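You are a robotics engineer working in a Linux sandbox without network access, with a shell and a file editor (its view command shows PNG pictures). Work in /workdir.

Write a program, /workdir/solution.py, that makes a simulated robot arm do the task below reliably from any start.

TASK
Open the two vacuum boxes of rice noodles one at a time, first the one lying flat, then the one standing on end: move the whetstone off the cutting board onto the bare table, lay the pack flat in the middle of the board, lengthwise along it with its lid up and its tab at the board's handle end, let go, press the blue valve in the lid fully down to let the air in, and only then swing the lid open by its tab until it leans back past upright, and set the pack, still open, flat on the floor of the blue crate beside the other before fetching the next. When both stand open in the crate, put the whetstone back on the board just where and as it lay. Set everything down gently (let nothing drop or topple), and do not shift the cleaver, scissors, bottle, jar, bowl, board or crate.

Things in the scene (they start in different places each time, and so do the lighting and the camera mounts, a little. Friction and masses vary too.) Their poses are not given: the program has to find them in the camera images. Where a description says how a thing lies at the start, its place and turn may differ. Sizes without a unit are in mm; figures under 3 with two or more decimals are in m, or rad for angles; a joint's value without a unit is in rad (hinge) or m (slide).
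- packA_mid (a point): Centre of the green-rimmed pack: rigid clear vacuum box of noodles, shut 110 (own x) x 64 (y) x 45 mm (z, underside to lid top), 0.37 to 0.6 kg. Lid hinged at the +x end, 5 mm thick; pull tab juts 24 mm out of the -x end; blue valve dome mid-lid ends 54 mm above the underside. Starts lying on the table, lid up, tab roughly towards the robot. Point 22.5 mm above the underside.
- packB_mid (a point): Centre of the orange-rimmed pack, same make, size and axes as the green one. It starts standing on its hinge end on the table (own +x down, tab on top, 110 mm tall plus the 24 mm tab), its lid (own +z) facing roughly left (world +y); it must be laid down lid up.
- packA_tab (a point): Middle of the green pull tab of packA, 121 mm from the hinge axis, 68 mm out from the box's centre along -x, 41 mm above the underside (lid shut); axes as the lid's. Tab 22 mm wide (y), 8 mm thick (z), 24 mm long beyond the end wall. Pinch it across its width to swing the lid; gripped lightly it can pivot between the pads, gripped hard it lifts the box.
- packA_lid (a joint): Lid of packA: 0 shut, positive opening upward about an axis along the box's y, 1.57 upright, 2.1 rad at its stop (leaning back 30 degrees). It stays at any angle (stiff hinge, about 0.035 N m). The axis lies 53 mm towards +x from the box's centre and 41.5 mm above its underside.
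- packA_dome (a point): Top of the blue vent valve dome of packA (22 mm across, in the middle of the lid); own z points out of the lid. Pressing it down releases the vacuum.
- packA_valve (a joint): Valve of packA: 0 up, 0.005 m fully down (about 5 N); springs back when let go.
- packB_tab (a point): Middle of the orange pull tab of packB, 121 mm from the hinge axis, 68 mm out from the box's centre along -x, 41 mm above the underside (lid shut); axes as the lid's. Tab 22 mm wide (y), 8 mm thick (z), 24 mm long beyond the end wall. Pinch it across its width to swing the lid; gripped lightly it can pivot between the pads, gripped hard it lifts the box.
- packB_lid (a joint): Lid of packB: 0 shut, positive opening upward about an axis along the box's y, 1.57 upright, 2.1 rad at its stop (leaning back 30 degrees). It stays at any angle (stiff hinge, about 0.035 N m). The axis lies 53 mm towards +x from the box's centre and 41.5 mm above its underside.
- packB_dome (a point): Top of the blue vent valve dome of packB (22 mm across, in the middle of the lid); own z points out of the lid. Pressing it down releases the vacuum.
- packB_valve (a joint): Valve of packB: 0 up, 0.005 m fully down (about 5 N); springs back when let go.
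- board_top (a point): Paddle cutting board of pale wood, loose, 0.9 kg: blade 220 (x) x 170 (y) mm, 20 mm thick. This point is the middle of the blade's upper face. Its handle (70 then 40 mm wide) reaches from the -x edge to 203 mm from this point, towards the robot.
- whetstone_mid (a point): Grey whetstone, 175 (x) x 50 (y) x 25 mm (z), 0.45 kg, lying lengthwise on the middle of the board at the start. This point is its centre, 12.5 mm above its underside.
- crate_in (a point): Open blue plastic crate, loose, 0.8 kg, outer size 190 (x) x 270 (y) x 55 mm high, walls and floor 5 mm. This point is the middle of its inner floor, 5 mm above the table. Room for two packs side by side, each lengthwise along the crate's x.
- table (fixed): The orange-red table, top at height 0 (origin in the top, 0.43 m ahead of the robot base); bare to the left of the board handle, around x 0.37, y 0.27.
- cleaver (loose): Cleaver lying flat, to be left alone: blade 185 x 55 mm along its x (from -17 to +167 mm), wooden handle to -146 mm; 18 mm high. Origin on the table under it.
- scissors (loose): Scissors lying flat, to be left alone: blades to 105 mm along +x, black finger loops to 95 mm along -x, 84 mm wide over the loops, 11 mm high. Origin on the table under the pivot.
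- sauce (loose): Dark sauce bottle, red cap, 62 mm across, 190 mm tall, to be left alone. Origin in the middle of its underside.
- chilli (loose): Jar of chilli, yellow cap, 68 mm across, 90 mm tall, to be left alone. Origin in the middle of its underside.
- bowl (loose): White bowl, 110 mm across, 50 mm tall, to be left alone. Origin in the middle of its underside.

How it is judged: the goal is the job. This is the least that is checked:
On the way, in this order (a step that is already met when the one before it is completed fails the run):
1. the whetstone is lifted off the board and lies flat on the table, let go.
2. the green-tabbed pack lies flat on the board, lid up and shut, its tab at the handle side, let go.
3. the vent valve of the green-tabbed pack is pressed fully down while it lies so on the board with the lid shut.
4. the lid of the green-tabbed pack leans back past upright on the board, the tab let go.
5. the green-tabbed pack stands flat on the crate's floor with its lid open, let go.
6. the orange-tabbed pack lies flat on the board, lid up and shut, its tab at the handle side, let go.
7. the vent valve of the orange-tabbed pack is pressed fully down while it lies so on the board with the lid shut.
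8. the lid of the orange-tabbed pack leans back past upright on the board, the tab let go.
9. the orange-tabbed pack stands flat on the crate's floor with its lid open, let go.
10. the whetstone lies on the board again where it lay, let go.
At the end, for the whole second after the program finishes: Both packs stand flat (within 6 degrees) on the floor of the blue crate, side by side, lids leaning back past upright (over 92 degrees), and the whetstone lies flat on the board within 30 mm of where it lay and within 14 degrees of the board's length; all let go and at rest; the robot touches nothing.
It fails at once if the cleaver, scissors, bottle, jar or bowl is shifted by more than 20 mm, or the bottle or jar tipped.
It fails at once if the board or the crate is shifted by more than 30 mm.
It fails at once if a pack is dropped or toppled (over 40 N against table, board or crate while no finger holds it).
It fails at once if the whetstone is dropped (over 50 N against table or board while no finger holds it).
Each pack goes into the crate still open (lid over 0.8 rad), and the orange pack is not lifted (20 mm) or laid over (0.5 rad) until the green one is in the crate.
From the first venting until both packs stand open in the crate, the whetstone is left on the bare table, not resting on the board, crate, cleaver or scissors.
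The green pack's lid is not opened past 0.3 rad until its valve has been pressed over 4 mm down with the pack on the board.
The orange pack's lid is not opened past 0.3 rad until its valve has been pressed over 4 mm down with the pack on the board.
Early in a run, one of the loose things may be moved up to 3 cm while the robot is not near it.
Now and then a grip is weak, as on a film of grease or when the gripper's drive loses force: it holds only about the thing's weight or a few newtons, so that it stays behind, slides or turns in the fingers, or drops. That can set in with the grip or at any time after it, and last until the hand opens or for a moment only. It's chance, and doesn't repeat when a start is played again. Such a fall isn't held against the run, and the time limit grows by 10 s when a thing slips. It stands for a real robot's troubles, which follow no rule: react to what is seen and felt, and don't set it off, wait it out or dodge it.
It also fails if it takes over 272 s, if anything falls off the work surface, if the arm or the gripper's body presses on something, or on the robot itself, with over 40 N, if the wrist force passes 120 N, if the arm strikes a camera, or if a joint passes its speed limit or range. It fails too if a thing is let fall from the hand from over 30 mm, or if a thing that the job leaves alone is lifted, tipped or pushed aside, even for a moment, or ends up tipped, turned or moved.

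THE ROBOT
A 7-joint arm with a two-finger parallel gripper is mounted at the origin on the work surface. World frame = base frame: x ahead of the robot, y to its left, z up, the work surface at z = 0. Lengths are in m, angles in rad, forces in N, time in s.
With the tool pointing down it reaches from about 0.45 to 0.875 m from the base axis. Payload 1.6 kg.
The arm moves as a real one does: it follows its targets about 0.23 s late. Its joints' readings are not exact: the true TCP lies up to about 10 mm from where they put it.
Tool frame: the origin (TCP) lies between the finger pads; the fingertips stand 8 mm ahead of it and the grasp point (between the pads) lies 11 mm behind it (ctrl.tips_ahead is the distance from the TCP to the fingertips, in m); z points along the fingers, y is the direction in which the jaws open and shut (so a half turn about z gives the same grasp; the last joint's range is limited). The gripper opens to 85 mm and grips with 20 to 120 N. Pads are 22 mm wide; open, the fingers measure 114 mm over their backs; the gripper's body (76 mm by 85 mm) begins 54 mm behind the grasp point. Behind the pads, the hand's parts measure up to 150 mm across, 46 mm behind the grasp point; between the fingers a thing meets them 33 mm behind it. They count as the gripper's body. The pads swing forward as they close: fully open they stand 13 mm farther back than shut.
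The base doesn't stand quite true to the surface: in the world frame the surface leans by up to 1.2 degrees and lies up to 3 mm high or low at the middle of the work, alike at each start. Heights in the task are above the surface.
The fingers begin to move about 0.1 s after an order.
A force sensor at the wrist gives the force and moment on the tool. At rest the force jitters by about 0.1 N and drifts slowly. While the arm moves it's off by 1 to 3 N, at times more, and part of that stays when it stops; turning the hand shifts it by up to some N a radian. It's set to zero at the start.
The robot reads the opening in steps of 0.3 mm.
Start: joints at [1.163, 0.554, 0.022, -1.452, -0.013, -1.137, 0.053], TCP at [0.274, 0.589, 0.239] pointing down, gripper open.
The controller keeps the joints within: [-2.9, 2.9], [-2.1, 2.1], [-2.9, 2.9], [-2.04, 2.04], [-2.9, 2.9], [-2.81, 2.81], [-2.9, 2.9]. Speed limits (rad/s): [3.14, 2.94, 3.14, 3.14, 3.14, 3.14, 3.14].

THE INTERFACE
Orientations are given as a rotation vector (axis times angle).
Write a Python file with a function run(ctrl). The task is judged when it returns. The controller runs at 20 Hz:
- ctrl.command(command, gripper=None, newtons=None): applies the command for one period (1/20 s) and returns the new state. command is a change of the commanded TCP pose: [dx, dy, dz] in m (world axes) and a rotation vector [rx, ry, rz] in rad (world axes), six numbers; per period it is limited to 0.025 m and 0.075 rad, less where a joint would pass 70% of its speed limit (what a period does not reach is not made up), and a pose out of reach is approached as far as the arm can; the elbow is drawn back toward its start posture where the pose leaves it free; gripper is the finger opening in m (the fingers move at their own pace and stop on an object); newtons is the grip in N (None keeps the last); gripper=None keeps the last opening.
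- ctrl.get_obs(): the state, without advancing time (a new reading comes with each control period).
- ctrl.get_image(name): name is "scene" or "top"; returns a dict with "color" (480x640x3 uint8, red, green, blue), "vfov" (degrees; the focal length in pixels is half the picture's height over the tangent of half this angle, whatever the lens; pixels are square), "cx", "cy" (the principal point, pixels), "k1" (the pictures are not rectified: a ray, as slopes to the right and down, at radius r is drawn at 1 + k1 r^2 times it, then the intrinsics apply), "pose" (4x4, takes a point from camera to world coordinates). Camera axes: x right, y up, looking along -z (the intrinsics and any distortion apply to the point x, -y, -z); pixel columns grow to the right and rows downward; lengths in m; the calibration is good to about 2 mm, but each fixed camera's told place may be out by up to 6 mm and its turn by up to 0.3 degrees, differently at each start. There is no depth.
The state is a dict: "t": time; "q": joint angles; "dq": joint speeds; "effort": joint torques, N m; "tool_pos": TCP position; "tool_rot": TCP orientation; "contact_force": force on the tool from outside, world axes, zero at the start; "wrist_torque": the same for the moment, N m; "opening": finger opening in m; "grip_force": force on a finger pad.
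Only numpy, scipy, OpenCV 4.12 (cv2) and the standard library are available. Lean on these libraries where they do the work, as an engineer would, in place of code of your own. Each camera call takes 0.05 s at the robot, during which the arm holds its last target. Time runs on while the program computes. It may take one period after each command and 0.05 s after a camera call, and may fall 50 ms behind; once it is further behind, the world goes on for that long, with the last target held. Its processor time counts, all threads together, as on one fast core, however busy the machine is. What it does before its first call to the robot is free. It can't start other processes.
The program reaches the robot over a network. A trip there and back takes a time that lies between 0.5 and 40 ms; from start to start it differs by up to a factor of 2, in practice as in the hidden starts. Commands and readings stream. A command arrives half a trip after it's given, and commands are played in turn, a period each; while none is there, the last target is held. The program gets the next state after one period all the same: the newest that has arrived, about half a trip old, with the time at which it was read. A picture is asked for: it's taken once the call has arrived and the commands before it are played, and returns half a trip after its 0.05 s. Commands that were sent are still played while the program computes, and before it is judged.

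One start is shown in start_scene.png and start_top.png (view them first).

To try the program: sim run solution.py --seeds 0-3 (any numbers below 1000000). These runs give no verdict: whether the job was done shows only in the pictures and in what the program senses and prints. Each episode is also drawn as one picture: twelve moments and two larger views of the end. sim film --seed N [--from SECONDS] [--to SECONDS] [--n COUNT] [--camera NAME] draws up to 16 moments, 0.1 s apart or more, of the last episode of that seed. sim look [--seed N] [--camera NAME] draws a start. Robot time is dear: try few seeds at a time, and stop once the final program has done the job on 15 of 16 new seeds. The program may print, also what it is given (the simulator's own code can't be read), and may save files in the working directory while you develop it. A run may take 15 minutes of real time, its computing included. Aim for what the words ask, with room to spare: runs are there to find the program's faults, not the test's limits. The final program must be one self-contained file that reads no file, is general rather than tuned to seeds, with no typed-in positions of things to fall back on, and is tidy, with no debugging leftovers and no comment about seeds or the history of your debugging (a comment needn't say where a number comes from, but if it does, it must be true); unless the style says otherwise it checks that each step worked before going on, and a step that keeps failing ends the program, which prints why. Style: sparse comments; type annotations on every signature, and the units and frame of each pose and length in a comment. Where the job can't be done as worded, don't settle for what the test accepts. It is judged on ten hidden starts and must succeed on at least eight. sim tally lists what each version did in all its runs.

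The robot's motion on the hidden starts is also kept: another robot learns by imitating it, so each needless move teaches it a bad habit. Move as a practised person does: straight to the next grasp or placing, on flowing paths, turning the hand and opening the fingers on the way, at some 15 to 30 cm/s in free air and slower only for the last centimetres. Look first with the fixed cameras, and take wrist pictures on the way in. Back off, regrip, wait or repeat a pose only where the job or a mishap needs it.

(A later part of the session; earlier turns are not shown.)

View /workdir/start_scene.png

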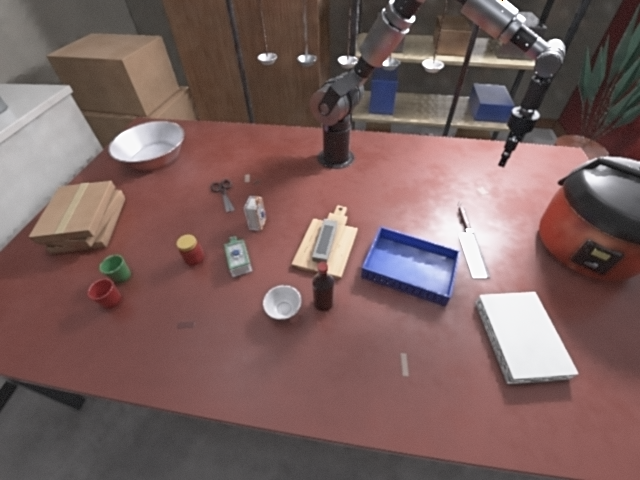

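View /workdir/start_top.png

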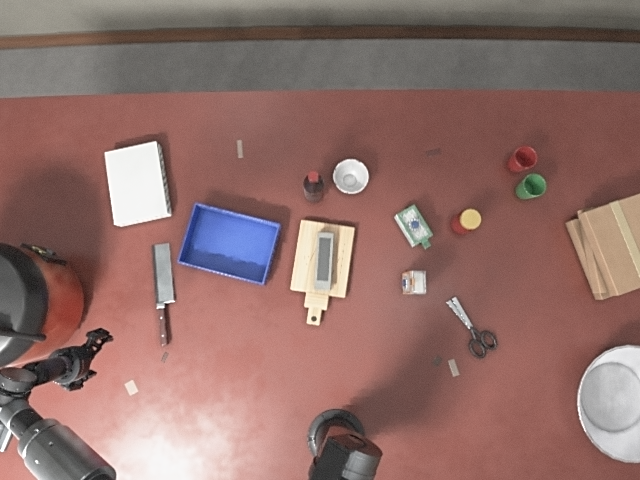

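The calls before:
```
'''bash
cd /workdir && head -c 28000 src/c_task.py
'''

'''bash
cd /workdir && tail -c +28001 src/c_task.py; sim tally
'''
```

```text


# ---------------------------------------------------------------- the scene

BOARD_TOP, CRATE_FLOOR = 0.020, 0.005
STANDING = shift([-0.0225, 0, 0.055]) @ turn(np.pi / 2 * Y)  # a pack on its hinge end, lid towards +x
Options = list[tuple[float, Array]]  # (cost, pose)


def note(*a): pass


class Scene:
    """Where everything is believed to be, and the looking that keeps it true."""

    def __init__(self) -> None:
        walls = [block([0.005, 0.270, 0.055], x=side * 0.0925) for side in (-1, 1)]
        walls += [block([0.190, 0.005, 0.055], y=side * 0.1325) for side in (-1, 1)]
        self.crate = Thing("crate", crate_shape(), walls)
        self.board = Thing("board", board_shape(),
                           [block([0.220, 0.170, 0.020]), block([0.093, 0.070, 0.020], x=-0.1565)])
        self.stone = Thing("whetstone", stone_shape(), [block([0.175, 0.050, 0.025])])
        self.green, self.orange = Pack("green pack", GREEN), Pack("orange pack", ORANGE)
        self.jar = Thing("jar", round_shape((0.066, 0, 0.075, CHILLI), (0.068, 0.075, 0.090, YELLOW)),
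                         [block([0.068, 0.068, 0.090], round=True)])
        self.bottle = Thing("bottle", round_shape((0.060, 0, 0.130, SAUCE), (0.045, 0.130, 0.150, SAUCE),
                                                  (0.026, 0.150, 0.172, SAUCE), (0.030, 0.172, 0.190, CAP)),
                            [block([0.066, 0.066, 0.150], round=True), block([0.040, 0.040, 0.190], round=True)])
        self.bowl = Thing("bowl", round_shape((0.060, 0, 0.010, WHITE), (0.110, 0.040, 0.050, WHITE)),
                          [block([0.110, 0.110, 0.050], round=True)])
        self.things = [self.crate, self.board, self.stone, self.green, self.orange, self.jar, self.bottle, self.bowl]

    def solids(self, *without: Thing) -> list[Solid]:
        return [solid for thing in self.things if thing not in without for solid in thing.solids]

    def level(self, point: Array) -> float:
        """Height of the surface under a point."""
        for thing, half, height in ((self.board, (0.110, 0.085), BOARD_TOP), (self.crate, (0.09, 0.13), CRATE_FLOOR)):
            if (np.abs(apply(inv(thing.pose), point)[:2]) < half).all():
                return height
        return 0.0

    def unblocked(self, views: Sequence[View], thing: Thing, *also: Placed) -> list[View]:
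        """The views with whatever may stand between the camera and this thing hidden."""
        others = [self.bottle, self.jar, self.bowl, self.green, self.orange, self.stone]
        covers = [other.placed for other in others
                  if other is not thing and np.linalg.norm(other.middle - thing.middle) < 0.35] + list(also)

        def walls_before(view: View) -> list[Placed]:
            walls = [wall for wall in self.crate.solids if thing is not self.crate and wall.distance(thing.middle) < 0.2]
            sides = [apply(inv(wall.pose), [view.pose[:3, 3], thing.middle])[:, wall.half.argmin()] for wall in walls]
            return [(box_shape(*2 * wall.half), wall.pose) for wall, side in zip(walls, sides) if side.prod() < 0]

        return [view.masking(covers + walls_before(view)) for view in views]

    def survey(self, robot: Robot) -> None:
        """Find everything from scratch, and bring the two cameras into agreement."""
        views = robot.look()
        found: list[Thing] = []

        def find(thing: Thing, spots: Array, attitudes: list[Array], radius: float) -> None:
            pose = locate(views, thing.shape, spots, attitudes, radius)
            if pose is None:
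                raise Failure(f"the {thing.name} is not to be seen")
            thing.pose = pose
            found.append(thing)

        def spots(colour: Colour, size: float, z: float, count: int) -> Array:
            return colour_spots(views[0], colour, size, z, count, [thing.placed for thing in found])

        find(self.crate, spots(BLUE, 0.11, 0.03, 1), headings(18, np.pi), 0.06)
        find(self.jar, spots(YELLOW, 0.034, 0.09, 3), headings(1), 0.02)
        find(self.bottle, spots(CAP, 0.016, 0.19, 6), headings(1), 0.015)
        find(self.board, spots(WOOD, 0.11, 0.02, 2), headings(13, 2.0), 0.08)
        find(self.stone, self.board.pose[None, :2, 3], [shift(BOARD_TOP * Z) @ h for h in headings(13, 2.0)], 0.05)
        find(self.bowl, spots(WHITE, 0.055, 0.05, 5), headings(1), 0.03)
        find(self.green, spots(DOME, 0.011, 0.05, 2), headings(24), 0.015)
        find(self.orange, spots(DOME, 0.008, 0.055, 3), [h @ STANDING for h in headings(20)], 0.04)
        sightings = []
        for thing in (self.crate, self.board, self.green, self.orange, self.bowl, self.bottle, self.jar):
            clear = self.unblocked(views, thing)
            thing.pose = refine(clear[:1], *thing.placed, PLANAR, (2,)).pose
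            other = refine(clear[1:], *thing.placed, SLIDE).pose
            top = np.r_[thing.middle[:2], thing.outline_at(thing.pose)[:, 2].max() * 0.75]
            sightings.append((top, top + twist(thing.pose, other)[:3]))
        pixels = [views[0].project(thing.pose[:3, 3]) for thing in self.things]
        robot.register(views, sightings)
        note('reg', robot.camera_fix)
        for thing, pixel in zip(self.things, pixels):
            thing.pose[:3, 3] = views[0].ground(pixel, thing.pose[2, 3])[0]

    def review(self, top: View, things: Iterable[Thing]) -> None:
        """Follow any of these things that has been moved, if it is in plain sight from above."""
        for thing in things:
            if top.uncovered(thing.outline_at(thing.pose)) < 0.85:
                continue
            for _, pose in search(top, thing.shape, [thing.pose], 0.04):
                if np.linalg.norm(twist(thing.pose, pose)) < 0.005:
                    continue
                clear = self.unblocked([top], thing)
                old = refine(clear, *thing.placed, PLANAR, (2,))
                new = refine(clear, thing.shape, pose, PLANAR, (4, 3, 3, 2, 2))
                note('review', thing.name, twist(thing.pose, pose)[:2], twist(thing.pose, new.pose)[[0, 1, 5]], old.misfit, new.misfit)
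                if new.misfit < old.misfit - 0.02:
                    thing.pose = new.pose

    def settled(self, views: Sequence[View], thing: Thing) -> Array:
        """A fitted pose made physical: level on the surface below, unless the thing leans on something."""
        pose, solids = thing.pose, self.solids(thing)
        axis = np.abs(pose[2, :3]).argmax()
        up = pose[:3, axis] * np.sign(pose[2, axis])
        tip = np.cross(up, Z) / np.sinc(np.arccos(min(up[2], 1.0)) / np.pi)
        level = shift(thing.middle) @ turn(tip) @ shift(-thing.middle) @ pose
        level = shift((self.level(thing.middle) - apply(level, thing.parts[0].edges())[:, 2].min()) * Z) @ level
        level = refine(views, thing.shape, level).pose
        fits = gaps(dots(thing.outline_at(shift(0.01 * Z) @ level)[None]), solids).min() > -0.002
        note('settled', up[2], fits, score(views, thing.shape, level), score(views, *thing.placed))
        if up[2] > np.cos(0.1) or fits and score(views, thing.shape, level) > 0.93 * score(views, *thing.placed):
            return level
        return shift(max(0.0, -thing.outline_at(pose)[:, 2].min()) * Z) @ pose

    def read_lid(self, views: Sequence[View], pack: Pack) -> float:
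        """The lid angle that the pictures show; in doubt, the believed one."""
        angles = np.r_[pack.lid, np.arange(0, 2.11, 0.15)]
        scores = np.array([score(views, pack_shape(pack.trim, angle), pack.pose) for angle in angles])
        scores[0] += 0.03
        note('lid', pack.name, angles[scores.argmax()], scores.round(2))
        return float(angles[scores.argmax()])

    def hunt(self, views: Sequence[View], thing: Thing, shapes: Sequence[Shape], swivel: float) -> tuple[float, Array]:
        """The best score and pose for a fallen thing that has turned about the vertical by at most swivel."""
        last = thing.pose
        leans = [0 * X, 0.45 * X, -0.45 * X, 0.45 * Y, -0.45 * Y]
        if isinstance(thing, Pack):
            leans += [1.0 * Y, np.pi / 2 * Y, np.pi * Y, np.pi / 2 * X, -np.pi / 2 * X]
        bearing = turn(np.arctan2(-last[0, 1], last[1, 1]) * Z)

        def worth(shape: Shape, pose: Array, radius: float) -> float:
            return score(views, shape, pose, radius) - 0.03 * np.linalg.norm(twist(last, pose)[3:])

        trials = []
        for shape, lean in product(shapes, leans):
            attitude = bearing @ turn(lean) @ shift(-thing.parts[0].pose[:3, 3])
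            height = self.level(thing.middle) - apply(attitude, thing.parts[0].edges())[:, 2].min()
            poses = [shift([*thing.middle[:2], height]) @ h @ attitude
                     for h in headings(round(8 * swivel) | 1, 2 * swivel)]
            best = sorted(search(views[0], shape, poses, 0.11), key=lambda entry: -entry[0])[:2]
            trials += [(worth(shape, pose, 0.02), shape, pose) for _, pose in best]
        results = [(0.0, last)]
        for _, shape, pose in sorted(trials, key=lambda entry: -entry[0])[:4]:
            pose = refine(views[:1], shape, pose, PLANAR, (4, 3)).pose
            pose = refine(views, shape, pose, FREE, (6, 5, 4, 3, 3, 2, 2)).pose
            results.append((worth(shape, pose, 0.003), pose))
        note('hunt', thing.name, np.round([r[0] for r in results], 2), np.round([r[1][2, 2] for r in results], 2))
        return max(results, key=lambda entry: entry[0])

    def relocate(self, views: Sequence[View], thing: Thing) -> None:
        """Find a thing again near its last pose, however it has come to lie."""
        pictures, views = views, self.unblocked(views, thing)
        vented = isinstance(thing, Pack) and thing.vented
        shapes = [thing.shape]
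        if vented and not thing.opened:
            shapes = [pack_shape(thing.trim, angle) for angle in (0.0, 0.7, 1.4, LID_GOAL)]
        value, pose = self.hunt(views, thing, shapes, 0.8)
        if value < (0.22 if vented else 0.4):
            value, pose = max((value, pose), self.hunt(views, thing, shapes, np.pi), key=lambda entry: entry[0])
        if value < 0.12:
            raise Failure(f"the {thing.name} is lost from sight")
        if thing is self.stone and pose[:3, 0] @ thing.pose[:3, 0] < 0:
            pose = pose @ turn(np.pi * Z)
        thing.pose = pose
        views = self.unblocked(pictures, thing)
        if vented:
            thing.set_lid(self.read_lid(views, thing))
        thing.pose = refine(views, *thing.placed, FREE, (4, 3, 3, 2, 2)).pose
        thing.pose = self.settled(views, thing)
        note('relocated', thing.name, getattr(thing, 'lid', 0), thing.pose[:3, 3].copy(), thing.pose[2, :3].copy())


# ---------------------------------------------------------------- the job

BARE_SPOT = np.array([0.37, 0.27])  # table frame: where the task says the table is bare
CREEP, HOVER = 0.014, 0.005  # speed of feeling for a surface, and the height at which that begins
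LID_GOAL, LID_OPEN = 1.98, 1.72
DOME_TOP, VALVE_TRAVEL = 0.054, 0.005
TAB = np.array([-0.073, 0, 0.041])  # pack frame: where the shut lid's tab is pinched
TAB_WIDTH, PINCH = 0.022, 3.0  # m; N, light enough for the tab to pivot between the pads
PADS = -0.017 * Z  # tool frame: between the pads, when they hold a pack or the whetstone
TRIES = 5
HALF_TURN = turn(np.pi * Z)


@dataclass
class Grasp:
    pose: Array  # of the tool, in the thing's frame
    width: float
    opening: float = OPEN  # on the way in and out
    cost: float = 0.0


def top_grasps(width: float, heights: Sequence[float], offsets: Sequence[float]) -> list[Grasp]:
    """Grips from above, best at the first height and offset, upright and with the fingers wide open."""
    tilts = (0, 0.08, 0.16, 0.24, 0.32, 0.44, 0.56, -0.12, -0.24)
    return [Grasp(grasp_pose(x, z + 0.01 * abs(tilt), tilt, width), width, opening,
                  10 * abs(x) + 0.6 * abs(tilt) + 40 * (z - heights[0]) + 0.5 * (opening < OPEN))
            for z, x, tilt, opening in product(heights, offsets, tilts, (OPEN, width + 0.011))]


def grasps_for(thing: Thing) -> list[Grasp]:
    """Ways to hold a thing: from above if it lies flat or, for a pack that does not, by its tab end."""
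    grasps = []
    if not isinstance(thing, Pack):
        grasps = top_grasps(0.050, (0.028,), (0, 0.02, -0.02, 0.04, -0.04, 0.06, -0.06, 0.075, -0.075))
    elif thing.pose[2, 2] > 0.6:
        grasps = top_grasps(0.064, (0.032, 0.044), (0, 0.012, -0.012, 0.024, -0.024, -0.04))
    else:
        for tilt in np.arange(-1.55, -0.5, 0.075):
            cost = 0.5 * abs(tilt + 0.8)
            grasps.append(Grasp(grasp_pose(-0.036, 0.029, tilt, 0.064), 0.064, OPEN, cost))
            if thing.pose[2, 2] < -0.5:
                grasps.append(Grasp(grasp_pose(-0.036, 0.016, -np.pi - tilt, 0.064), 0.064, OPEN, cost))
            for side in (-1, 1) if abs(thing.pose[2, 1]) > 0.7 else ():
                edgewise = shift(0.0225 * Z) @ turn(side * np.pi / 2 * X)
                grasps.append(Grasp(edgewise @ grasp_pose(-0.038, 0.016, tilt, 0.045), 0.045, OPEN, cost))
    return grasps + [replace(grasp, pose=grasp.pose @ HALF_TURN, cost=grasp.cost + 0.6) for grasp in grasps]


def near(pose: Array, goal: Array, distance: float, angle: float) -> bool:
    error = twist(pose, goal)
    return bool(np.linalg.norm(error[:3]) < distance and np.linalg.norm(error[3:]) < angle
                and pose[:3, 2] @ goal[:3, 2] > np.cos(0.06))


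class Job:
    def __init__(self, ctrl: Any) -> None:
        self.scene = Scene()
        self.robot = Robot(ctrl)
        self.leave = 0 * Z  # how the hand must withdraw from where it is
        self.straddled: Thing | None = None  # what stands between the open fingers
        self.unloaded = np.zeros(3)  # the force reading with nothing in the hand
        self.gripped = 0.0  # the opening on the held thing
        self.home: Array | None = None  # the whetstone's first pose, in the board's frame

    # ---- seeing the hand

    @property
    def hand(self) -> Placed:
        return hand_shape(round(self.robot.opening, 3)), self.robot.pose

    def sight_hand(self, views: Sequence[View]) -> None:
        """Measure in the scene picture where the resting hand really is."""
        robot = self.robot
        sight = robot.pose[:3, 3] - views[1].pose[:3, 3]
        across = np.linalg.svd(sight[None])[2][1:]
        fit = refine([views[1].masking([self.scene.bottle.placed])], *self.hand, np.c_[across, 0 * across],
                     (4, 3, 2, 2), 0.5)
        note('hand', robot.pose[:3, 3], robot.bias(robot.pose[:3, 3]), twist(robot.pose, fit.pose)[:3], fit.misfit)
        robot.correct(twist(robot.pose, fit.pose)[:3], across.T @ fit.information @ across, 0.002)

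    def track(self, views: Sequence[View], thing: Thing, axes: Array = PLANAR) -> Fit:
        """Fit a thing at the hand, starting from its believed pose."""
        clear = [view for view in views if view.uncovered(thing.outline_at(thing.pose)) > 0.5]
        fit = refine(self.scene.unblocked(clear, thing, self.hand), *thing.placed, axes, (4, 3, 2, 2))
        note('track', thing.name, twist(thing.pose, fit.pose)[[0, 1, 5]], fit.misfit, np.sqrt(np.diag(inv(fit.information))), score(clear, thing.shape, fit.pose))
        return fit

    def sight_grip(self, thing: Thing) -> None:
        """Look at the hand and at the thing centred in it; correct the hand's bias and the thing's pose."""
        robot = self.robot
        views = robot.look()
        self.sight_hand(views)
        jaw = robot.pose[:3, 1] * [1, 1, 0] / np.linalg.norm(robot.pose[:2, 1])
        along = np.cross(jaw, Z)

        def centre() -> None:
            thing.pose = shift(jaw * (jaw @ (robot.pose[:3, 3] - thing.middle))) @ thing.pose

        if abs(robot.pose[2, 1]) < 0.05:
            centre()
            fit = self.track(views, thing, np.array([[*jaw, 0, 0, 0], [*along, 0, 0, 0]]))
            change, spread = twist(thing.pose, fit.pose)[:3], inv(fit.information).diagonal()
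            robot.correct(jaw * (jaw @ change), np.outer(jaw, jaw) / spread[0], 0.0007)
            thing.pose = shift(along * (along @ change) / (1 + spread[1] / 0.008 ** 2)) @ thing.pose
            centre()
        self.scene.review(views[0], [other for other in self.scene.things
                                     if np.linalg.norm(other.middle - thing.middle) > 0.1])
        if isinstance(thing, Pack) and thing.lid >= LID_OPEN:
            covers = [self.hand, self.scene.bottle.placed]
            if self.scene.read_lid([view.masking(covers, 1) for view in views], thing) < np.pi / 2:
                raise Mishap(f"the lid of the {thing.name} does not lean back")

    # ---- moving

    def follow(self, path: Array) -> None:
        """Move the empty hand, stopping if it meets anything."""
        robot = self.robot
        limit = max(BUMP, np.linalg.norm(robot.force) + 10)
        for pose in path:
            robot.step(pose)
            if np.linalg.norm(robot.force) > limit:
                robot.halt()
                raise Mishap("the hand bumped into something")

    def choose(self, thing: Thing, grasps: Sequence[Grasp], goals: Options, held: bool = False) -> tuple[Grasp, Array]:
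        """The grasp and goal pose that cost least, given reach and room for the hand at both ends."""
        scene = self.scene
        poses = np.array([grasp.pose for grasp in grasps])
        balls = np.array([np.vstack([hand_balls(grasp.opening), hand_balls(grasp.width)]) for grasp in grasps])
        solids = scene.solids(thing, scene.board)
        ground = scene.board.solids + [block([3, 3, 0.1], z=-0.1)]

        def with_trouble(cost: Array, place: Array, limit: float) -> Array:
            hands = place @ poses
            cost = cost + 100 * overreach(hands)
            hopeful = np.flatnonzero(cost < limit)
            if len(hopeful):
                sweep = swept(hands[hopeful], balls[hopeful])
                close = [solid for solid in solids if solid.distance(place[:3, 3]) < 0.35]
                room, headroom = gaps(sweep, close).min(0, initial=1), gaps(sweep, ground).min(0)
                cost[hopeful] += (50 * np.maximum(0, 0.018 - room) + 150 * np.maximum(0, 0.008 - headroom)
                                  + 2000 * np.maximum(0, 0.002 - np.minimum(room, headroom)))
            return cost

        goals = sorted(((cost + 0.4 * np.linalg.norm(twist(thing.pose, goal)[3:]), goal) for cost, goal in goals),
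                       key=lambda option: option[0])
        for least in (0.5, 3.0, 8.0):
            base, best = np.array([grasp.cost for grasp in grasps]), None
            if not held:
                base = with_trouble(base, thing.pose, least - goals[0][0])
            for cost, goal in goals:
                if cost + base.min() >= least:
                    break
                total = with_trouble(cost + base, goal, least)
                if total.min() < least:
                    least, best = total.min(), (grasps[total.argmin()], goal)
            if best:
                note('choose', thing.name, least, best[0].cost, np.arcsin(-best[0].pose[0, 2]), best[1][:3, 3], heading(best[1]), best[0].pose[:3, 3], best[0].opening)
                return best
        raise Failure(f"there is no way to hold the {thing.name} and set it down")

    def pick(self, thing: Thing, grasp: Grasp) -> Grasp:
        """Go to a thing and grip it. Returns the grasp as it turned out."""
        robot, scene = self.robot, self.scene
        goal = thing.pose @ grasp.pose
        robot.jaws, robot.newtons = grasp.opening, GRIP
        if self.straddled is thing and goal[:3, 1] @ robot.target[:3, 1] > 0.995:
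            path = stroke(robot.target, goal)
        else:
            path = route(robot.target, goal, self.leave, -0.06 * goal[:3, 2], hand_balls(grasp.opening),
                         scene.solids(), 0.15)
        far = np.flatnonzero(np.linalg.norm(path[:, :2, 3] - goal[:2, 3], axis=1) > 0.15)
        if len(far):
            self.follow(path[:far[-1]])
            scene.review(robot.look(["top"])[0], [thing] + [scene.board] * (thing is scene.stone))
            change, path = twist(goal, thing.pose @ grasp.pose), path[far[-1]:]
            shares = ease(np.arange(len(path)) / (0.55 * len(path)))
            path = np.array([moved(pose, share * change) for pose, share in zip(path, shares)])
        if thing is scene.stone and self.home is None:
            self.home = inv(scene.board.pose) @ thing.pose
        self.follow(path)
        robot.settle(0.002)
        self.unloaded = robot.usual_force()
        robot.move_fingers(grasp.width - 0.02)
        if abs(robot.opening - grasp.width) > 0.005:
            raise Mishap(f"the fingers did not close on the {thing.name}")
        self.gripped = robot.opening
        self.sight_grip(thing)
        offset = twist(grasp.pose, inv(thing.pose) @ robot.pose)[:3]
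        jaw = grasp.pose[:3, 1]
        return replace(grasp, pose=shift(offset - jaw * (jaw @ offset)) @ grasp.pose)

    def carry_step(self, thing: Thing, grasp: Grasp, target: Array) -> None:
        robot = self.robot
        robot.step(target)
        if robot.opening < self.gripped - 0.0035:
            thing.pose = robot.pose @ inv(grasp.pose)
            robot.jaws = grasp.opening
            robot.halt(0.02)
            raise Mishap(f"the {thing.name} slipped out of the fingers")

    def carry(self, thing: Thing, grasp: Grasp, place: Array, lift: float) -> None:
        """Bring the held thing to just above its place, or until it touches something."""
        robot = self.robot
        start, goal = robot.target, shift(HOVER * Z) @ place @ grasp.pose
        balls = np.vstack([hand_balls(grasp.width), dots(thing.outline_at(inv(grasp.pose)))])
        descent = lift - HOVER
        if abs(apply(grasp.pose, PADS)[0]) > 0.03:  # held by one end, it could swing down: keep it high until there
            descent = max(descent, start[2, 3] + lift - goal[2, 3])
        for pose in route(start, goal, lift * Z, descent * Z, balls, self.scene.solids(thing), max(0.08, 1.25 * descent)):
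            self.carry_step(thing, grasp, pose)
            push = robot.force - self.unloaded
            under_way = np.linalg.norm(robot.pose[:3, 3] - start[:3, 3]) > 0.012
            if under_way: note('push', thing.name, push)
            if under_way and (push[2] > 4 or np.hypot(*push[:2]) > 7):
                note('contact', thing.name, push, robot.pose[:3, 3] - goal[:3, 3])
                robot.halt(0.008)
                for _ in range(8):
                    self.carry_step(thing, grasp, robot.target)
                return

    def press_down(self, thing: Thing, grasp: Grasp, lowest: float, newtons: float) -> None:
        robot = self.robot
        while robot.force[2] - self.unloaded[2] < newtons:
            if robot.pose[2, 3] < lowest:
                thing.pose = robot.pose @ inv(grasp.pose)
                raise Mishap(f"the {thing.name} met no surface")
            self.carry_step(thing, grasp, shift(-CREEP * PERIOD * Z) @ robot.target)
        robot.halt(0.0005)

    def regauge(self, thing: Thing, grasp: Grasp) -> Grasp:
        """Raise the held thing off the surface, and see how it has slid or turned between the pads."""
        robot = self.robot
        for pose in stroke(robot.target, shift(0.025 * Z) @ robot.target):
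            self.carry_step(thing, grasp, pose)
        robot.wait(0.5)
        views, hand = robot.look(), robot.pose
        trials = [hand @ shift(PADS + slide * Z) @ turn(angle * Y) @ shift(-PADS) @ inv(grasp.pose)
                  for angle, slide in product(np.arange(-1.6, 1.61, 0.2), (0, 0.012))]
        thing.pose = max(trials, key=lambda pose: score(views, thing.shape, pose, 0.006))
        axes = np.array([[*hand[:3, 0], 0, 0, 0], [*hand[:3, 2], 0, 0, 0], [0, 0, 0, *hand[:3, 1]]])
        for _ in range(2):
            thing.pose = self.track(views, thing, axes).pose
        note('regauge', twist(grasp.pose, inv(thing.pose) @ hand))
        return replace(grasp, pose=inv(thing.pose) @ hand)

    def put(self, thing: Thing, grasp: Grasp, place: Array, goals: Options) -> None:
        """Set the held thing down at its place or, if it turns in the fingers, at the best of the goals."""
        robot = self.robot
        hop = twist(thing.pose, place)[:3]
        lift = 0.015 if np.hypot(*hop[:2]) < 0.06 and abs(hop[2]) < 0.003 else 0.035
        leaned = np.abs(thing.pose[2, :3]).max() < 0.998
        for _ in range(TRIES):
            self.carry(thing, grasp, place, lift)
            goal = place @ grasp.pose
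            error = twist(goal, robot.target)
            if np.hypot(*error[:2]) > 0.015 or np.linalg.norm(error[3:]) > 0.15:
                self.press_down(thing, grasp, 0.01, 1.5)
                thing.pose = robot.pose @ inv(grasp.pose)
                raise Mishap(f"the {thing.name} sank in the fingers and touched something")
            if error[2] < 0.05:
                break
            print(f"The {thing.name} has turned in the fingers.")
            grasp, place = self.choose(thing, [self.regauge(thing, grasp)], goals, held=True)
            lift, leaned = 0.02, True
        else:
            raise Failure(f"the {thing.name} cannot be brought to its place")
        self.press_down(thing, grasp, goal[2, 3] - 0.015, 1.5)
        early = robot.pose[2, 3] - goal[2, 3]
        note('touch', thing.name, early)
        if leaned or early > 0.008:  # it may be standing on an edge: ease the grip and press it level
            robot.newtons = 20.0
            robot.wait(0.3)
            self.press_down(thing, grasp, goal[2, 3] - 0.015, 12.0)
            note('levelled', robot.pose[2, 3] - goal[2, 3])
        robot.move_fingers(grasp.opening)
        thing.pose = place
        self.leave, self.straddled = -0.05 * goal[:3, 2], thing
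        if early > 0.012:
            raise Mishap(f"the {thing.name} shifted in the fingers")
        self.sight_grip(thing)

    def transfer(self, thing: Thing, goals: Options) -> None:
        grasp, place = self.choose(thing, grasps_for(thing), goals)
        self.put(thing, self.pick(thing, grasp), place, goals)

    def recover(self, thing: Thing) -> None:
        """Take the hand out of the cameras' way and find the thing again."""
        robot, scene = self.robot, self.scene
        robot.move_fingers(OPEN)
        robot.wait(0.3)
        self.sight_hand(robot.look())
        self.straddled = None
        bearing = np.arctan2(thing.middle[1], thing.middle[0])
        bearing += 0.5 if bearing < 0.25 else -0.6
        aside = turn(bearing * Z) @ shift([0.53, 0, 0.24]) @ turn(np.pi * X)
        away = 0.06 * Z - 0.04 * robot.target[:3, 2]
        self.follow(route(robot.target, aside, away, 0 * Z, hand_balls(OPEN), scene.solids(thing)))
        robot.wait(0.3)
        self.leave = 0 * Z
        views = robot.look()
        scene.relocate(views, thing)
        scene.review(views[0], [other for other in scene.things if other is not thing])

    def persist(self, thing: Thing, next_step: Callable[[], Callable[[], None] | None]) -> None:
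        """Do whatever comes next for a thing until nothing is left, looking again after each mishap."""
        mishaps = 0
        for _ in range(4 * TRIES):
            step = next_step()
            if step is None:
                return
            try:
                step()
            except Mishap as mishap:
                note('mishap', str(mishap))
                mishaps += 1
                if mishaps == TRIES:
                    raise Failure(f"{mishap}, after {TRIES} tries") from mishap
                print(f"Looking again: {mishap}.")
                self.recover(thing)
        raise Failure(f"the {thing.name} does not end up where it should")

    # ---- the steps

    def upright_as_reach_allows(self, hand_at: Callable[[float], Array]) -> float:
        """The least tilt of the hand, away fro
```

```text
m the robot, that is within reach."""
        tilts = np.arange(0, 0.55, 0.03)
        return float(tilts[np.maximum(overreach(np.array([hand_at(tilt) for tilt in tilts])), 0.001).argmin()])

    def vent(self, pack: Pack) -> None:
        """Press the valve with the shut fingertips until it is felt to bottom out."""
        robot = self.robot

        def on_dome(tilt: float) -> Array:
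            return pack.pose @ grasp_pose(0, DOME_TOP, tilt, 0.0, 0.0)

        goal = on_dome(self.upright_as_reach_allows(on_dome))
        self.follow(stroke(robot.target, shift(0.022 * Z) @ goal, 0.03 * Z))
        robot.jaws, self.straddled = 0.0, None
        robot.wait(max(0.05, robot.opening * 3))
        rest, sprung = robot.usual_force()[2], goal[2, 3] + 0.022
        descent = iter(stroke(robot.target, shift(0.004 * Z) @ goal))
        while robot.force[2] < rest + 7.5:
            if robot.pose[2, 3] < goal[2, 3] - 0.022:
                raise Mishap("the fingertips missed the valve")
            if robot.force[2] < rest + 1.0:
                sprung = robot.pose[2, 3]
            robot.step(next(descent, shift(-0.012 * PERIOD * Z) @ robot.target))
        bottom = robot.pose[2, 3]
        robot.halt()
        robot.wait(0.1)
        note('pressed', sprung - bottom, bottom - goal[2, 3], robot.force, robot.state['wrist_torque'])
        if sprung - bottom < 0.7 * VALVE_TRAVEL:
            raise Mishap("the valve did not give")
        pack.vented = True
        before = robot.pose
        robot.correct((goal[2, 3] - VALVE_TRAVEL - bottom) * Z, np.outer(Z, Z) * 1e8, 0.0006)
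        views = robot.look()
        self.sight_hand(views)
        pack.pose = shift(twist(before, robot.pose)[:3] * [1, 1, 0]) @ pack.pose
        pack.pose = self.track(views, pack, np.array([[*pack.pose[:3, 0], 0, 0, 0]])).pose
        self.leave = 0.016 * Z

    def pinch_step(self, target: Array | None = None) -> None:
        """One period in which the opening is trimmed to keep the pinch light."""
        robot = self.robot
        squeeze = robot.state["grip_force"]
        robot.jaws -= 0.00012 if squeeze < 1.0 else 0.00001 * (PINCH - squeeze)
        robot.jaws = max(robot.jaws, robot.opening - 0.0008)
        robot.step(target)
        note('swing', robot.jaws, robot.opening, robot.state["grip_force"], robot.force)
        if robot.opening < TAB_WIDTH - 0.0015:
            robot.halt()
            raise Mishap("the tab is not between the fingers")

    def open_lid(self, pack: Pack) -> None:
        robot = self.robot

        def on_tab(angle: float, tilt: float) -> Array:
            x, _, z = apply(lid_frame(angle), TAB)
            return pack.pose @ grasp_pose(x, z, tilt, TAB_WIDTH, 0.007)

        tilt = self.upright_as_reach_allows(lambda tilt: on_tab(pack.lid, tilt))
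        goal = on_tab(pack.lid, tilt)
        if np.linalg.norm(twist(robot.target, goal)[:3]) < 0.1 and robot.opening < 0.01:
            path = stroke(robot.target, goal, self.leave, 0.028 * Z, landing=0.09)
        else:
            path = route(robot.target, goal, self.leave, 0.04 * Z, hand_balls(OPEN), self.scene.solids(pack), 0.09)
        self.follow(path[:5])
        robot.jaws, robot.newtons, self.straddled = 0.045, 20.0, None
        self.follow(path[5:])
        robot.settle(0.0025)
        robot.move_fingers(TAB_WIDTH + 0.0007)
        for _ in range(20):
            if robot.state["grip_force"] > 1.2:
                break
            self.pinch_step()
        start = pack.lid
        count = round(duration(0.125 * (LID_GOAL - start), speed=0.17) / PERIOD)
        for share in ease(np.arange(1, count + 6) / count):
            self.pinch_step(on_tab(start + share * (LID_GOAL - start), tilt + share * (0.1 - tilt)))
        robot.move_fingers(0.04)
        pack.set_lid(LID_GOAL)
        self.leave = 0.025 * Z - 0.02 * pack.pose[:3, 0]

    def parking_places(self) -> Options:
        """Whetstone poses on the bare table, clear of the crate and the board."""
        scene = self.scene
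        options = np.array(list(product(np.arange(-0.06, 0.05, 0.02), np.arange(-0.02, 0.05, 0.02),
                                        np.arange(-1.2, 1.3, 0.3))))
        places = np.array([shift([*(BARE_SPOT + [dx, dy]), 0]) @ turn(yaw * Z) for dx, dy, yaw in options])
        edges = scene.stone.outline_at(np.eye(4))
        outlines = dots(np.array([apply(place, edges) for place in places]))
        room = gaps(outlines, scene.crate.solids + scene.board.solids).min(0)
        leftmost = outlines[..., 1].max(1)
        cost = (2 * np.hypot(*options[:, :2].T) + 0.1 * np.abs(options[:, 2] - heading(scene.stone.pose))
                + 30 * np.maximum(0, 0.035 - room) + 30 * np.maximum(0, leftmost - BARE_SPOT[1] - 0.1)
                + 50 * overreach(places @ grasp_pose(0, 0.03, 0.32, 0.05)))
        return [(cost[i], places[i]) for i in np.argsort(cost)[:8]]

    def clear_board(self) -> None:
        scene, stone = self.scene, self.scene.stone

        def next_step() -> Callable[[], None] | None:
            on_table = abs(stone.pose[2, 3]) < 0.002 and stone.pose[2, 2] > 0.998
            room = gaps(dots(stone.outline_at(stone.pose)[None]), scene.solids(stone)).min()
            if on_table and room > 0.01 and np.linalg.norm(stone.middle[:2] - BARE_SPOT) < 0.09:
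                return None
            return lambda: self.transfer(stone, self.parking_places())

        self.persist(stone, next_step)

    def resting_places(self, pack: Pack) -> Options:
        """Poses on the board for a change of grip, for when the arm cannot turn a pack all the way at once."""
        middle = self.scene.board.pose @ shift(BOARD_TOP * Z)
        spot = middle @ shift(np.clip(0.52 - middle[0, 3], 0, 0.045) * X)
        detour = 2.0 if pack.pose[2, 2] > 0.9 else 0.7
        rests = [(detour + 0.2 * abs(yaw), spot @ turn(yaw * Z)) for yaw in np.arange(-2.2, 2.3, 0.1) if abs(yaw) > 0.6]
        rests += [(3.0, spot @ h @ STANDING) for h in headings(12) if pack.lid < 0.1]
        return [(cost, pose) for cost, pose in rests if not near(pose, pack.pose, 0.04, 0.6)]

    def crate_places(self, pack: Pack, side: int) -> Options:
        """Poses on the crate's floor, best on the given side: 1 for left, -1 for right."""
        crate = self.scene.crate
        offsets = side * (0.056 + 0.008 * np.arange(-17, 4))
        places = [crate.pose @ shift([-0.005, y, CRATE_FLOOR]) for y in offsets]
        room = gaps(dots(np.array([pack.outline_at(place) for place in places])), self.scene.solids(pack, crate)).min(0)
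        return [(5 * abs(y - side * 0.056), place) for y, place, gap in zip(offsets, places, room)
                if gap > 0.008 and abs(y) > 0.03]

    def stowed(self, pack: Pack) -> bool:
        """Whether a pack stands flat and lengthwise in the crate, with room left if the other is yet to come."""
        local = inv(self.scene.crate.pose) @ pack.pose
        across = apply(local, pack.parts[0].edges())[:, 1]
        room = 0.13 + max(across.min(), -across.max())
        return bool(local[2, 2] > 0.998 and abs(local[2, 3] - CRATE_FLOOR) < 0.002 and abs(heading(local)) < 0.45
                    and (room > 0.12 or pack is self.scene.orange))

    def open_pack(self, pack: Pack, side: int) -> None:
        """Take a pack by way of the board to its side of the crate."""
        scene = self.scene

        def next_step() -> Callable[[], None] | None:
            middle = scene.board.pose @ shift(BOARD_TOP * Z)
            rests = self.resting_places(pack)
            if pack.opened and pack.lid >= LID_OPEN:
                if self.stowed(pack):
                    return None
                return lambda: self.transfer(pack, self.crate_places(pack, side) + rests)
            if not near(pack.pose, middle, 0.022, 0.15):
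                return lambda: self.transfer(pack, [(0.0, middle)] + rests)
            if not pack.vented:
                return lambda: self.vent(pack)
            if pack.lid < LID_OPEN:
                return lambda: self.open_lid(pack)
            pack.opened = True
            return next_step()

        self.persist(pack, next_step)

    def return_stone(self) -> None:
        scene, stone = self.scene, self.scene.stone

        def next_step() -> Callable[[], None] | None:
            home = scene.board.pose @ self.home
            return None if near(stone.pose, home, 0.016, 0.08) else lambda: self.transfer(stone, [(0.0, home)])

        self.persist(stone, next_step)

    def run(self) -> None:
        robot, scene = self.robot, self.scene
        scene.survey(robot)
        self.clear_board()
        self.open_pack(scene.green, 1)
        self.open_pack(scene.orange, -1)
        self.return_stone()
        self.follow(stroke(robot.target, shift(0.08 * Z) @ robot.target))
        robot.wait(0.3)


def run(ctrl: Any) -> None:
    try:
        Job(ctrl).run()
    except (Failure, Mishap) as reason:
        print(f"Stopped: {reason}.")
version 1, probe.py: 2 runs, on seeds 0-1; peak wrist force 0 N, highest fall 0 mm, largest shift of a thing to be left alone 0 mm
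version 2, probe.py: 14 runs, on seeds 2-15; peak wrist force 0 N, highest fall 0 mm, largest shift of a thing to be left alone 0 mm
version 3, probe.py: 1 runs, on seeds 0; peak wrist force 107 N, highest fall 0 mm, largest shift of a thing to be left alone 0 mm
version 4, dev.py: 1 runs, on seeds 0; peak wrist force 34 N, highest fall 0 mm, largest shift of a thing to be left alone 358 mm
version 5, dev.py: 1 runs, on seeds 0; peak wrist force 31 N, highest fall 0 mm, largest shift of a thing to be left alone 2 mm
version 6, dev.py: 2 runs, on seeds 1-2; peak wrist force 32 N, highest fall 0 mm, largest shift of a thing to be left alone 4 mm
version 7, dev.py: 4 runs, on seeds 3-6; peak wrist force 33 N, highest fall 3 mm, largest shift of a thing to be left alone 4 mm
version 8, inj.py: 2 runs, on seeds 7-8; peak wrist force 96 N, highest fall 58 mm, largest shift of a thing to be left alone 216 mm
version 9, inj.py: 2 runs, on seeds 7-8; peak wrist force 90 N, highest fall 68 mm, largest shift of a thing to be left alone 9 mm
version 10, inj.py: 2 runs, on seeds 9-10; peak wrist force 25 N, highest fall 51 mm, largest shift of a thing to be left alone 328 mm
version 11, inj.py: 1 runs, on seeds 9; peak wrist force 8 N, highest fall 22 mm, largest shift of a thing to be left alone 189 mm
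version 12, inj.py: 2 runs, on seeds 9,11; peak wrist force 65 N, highest fall 54 mm, largest shift of a thing to be left alone 311 mm
The program as it stands hasn't run.
```

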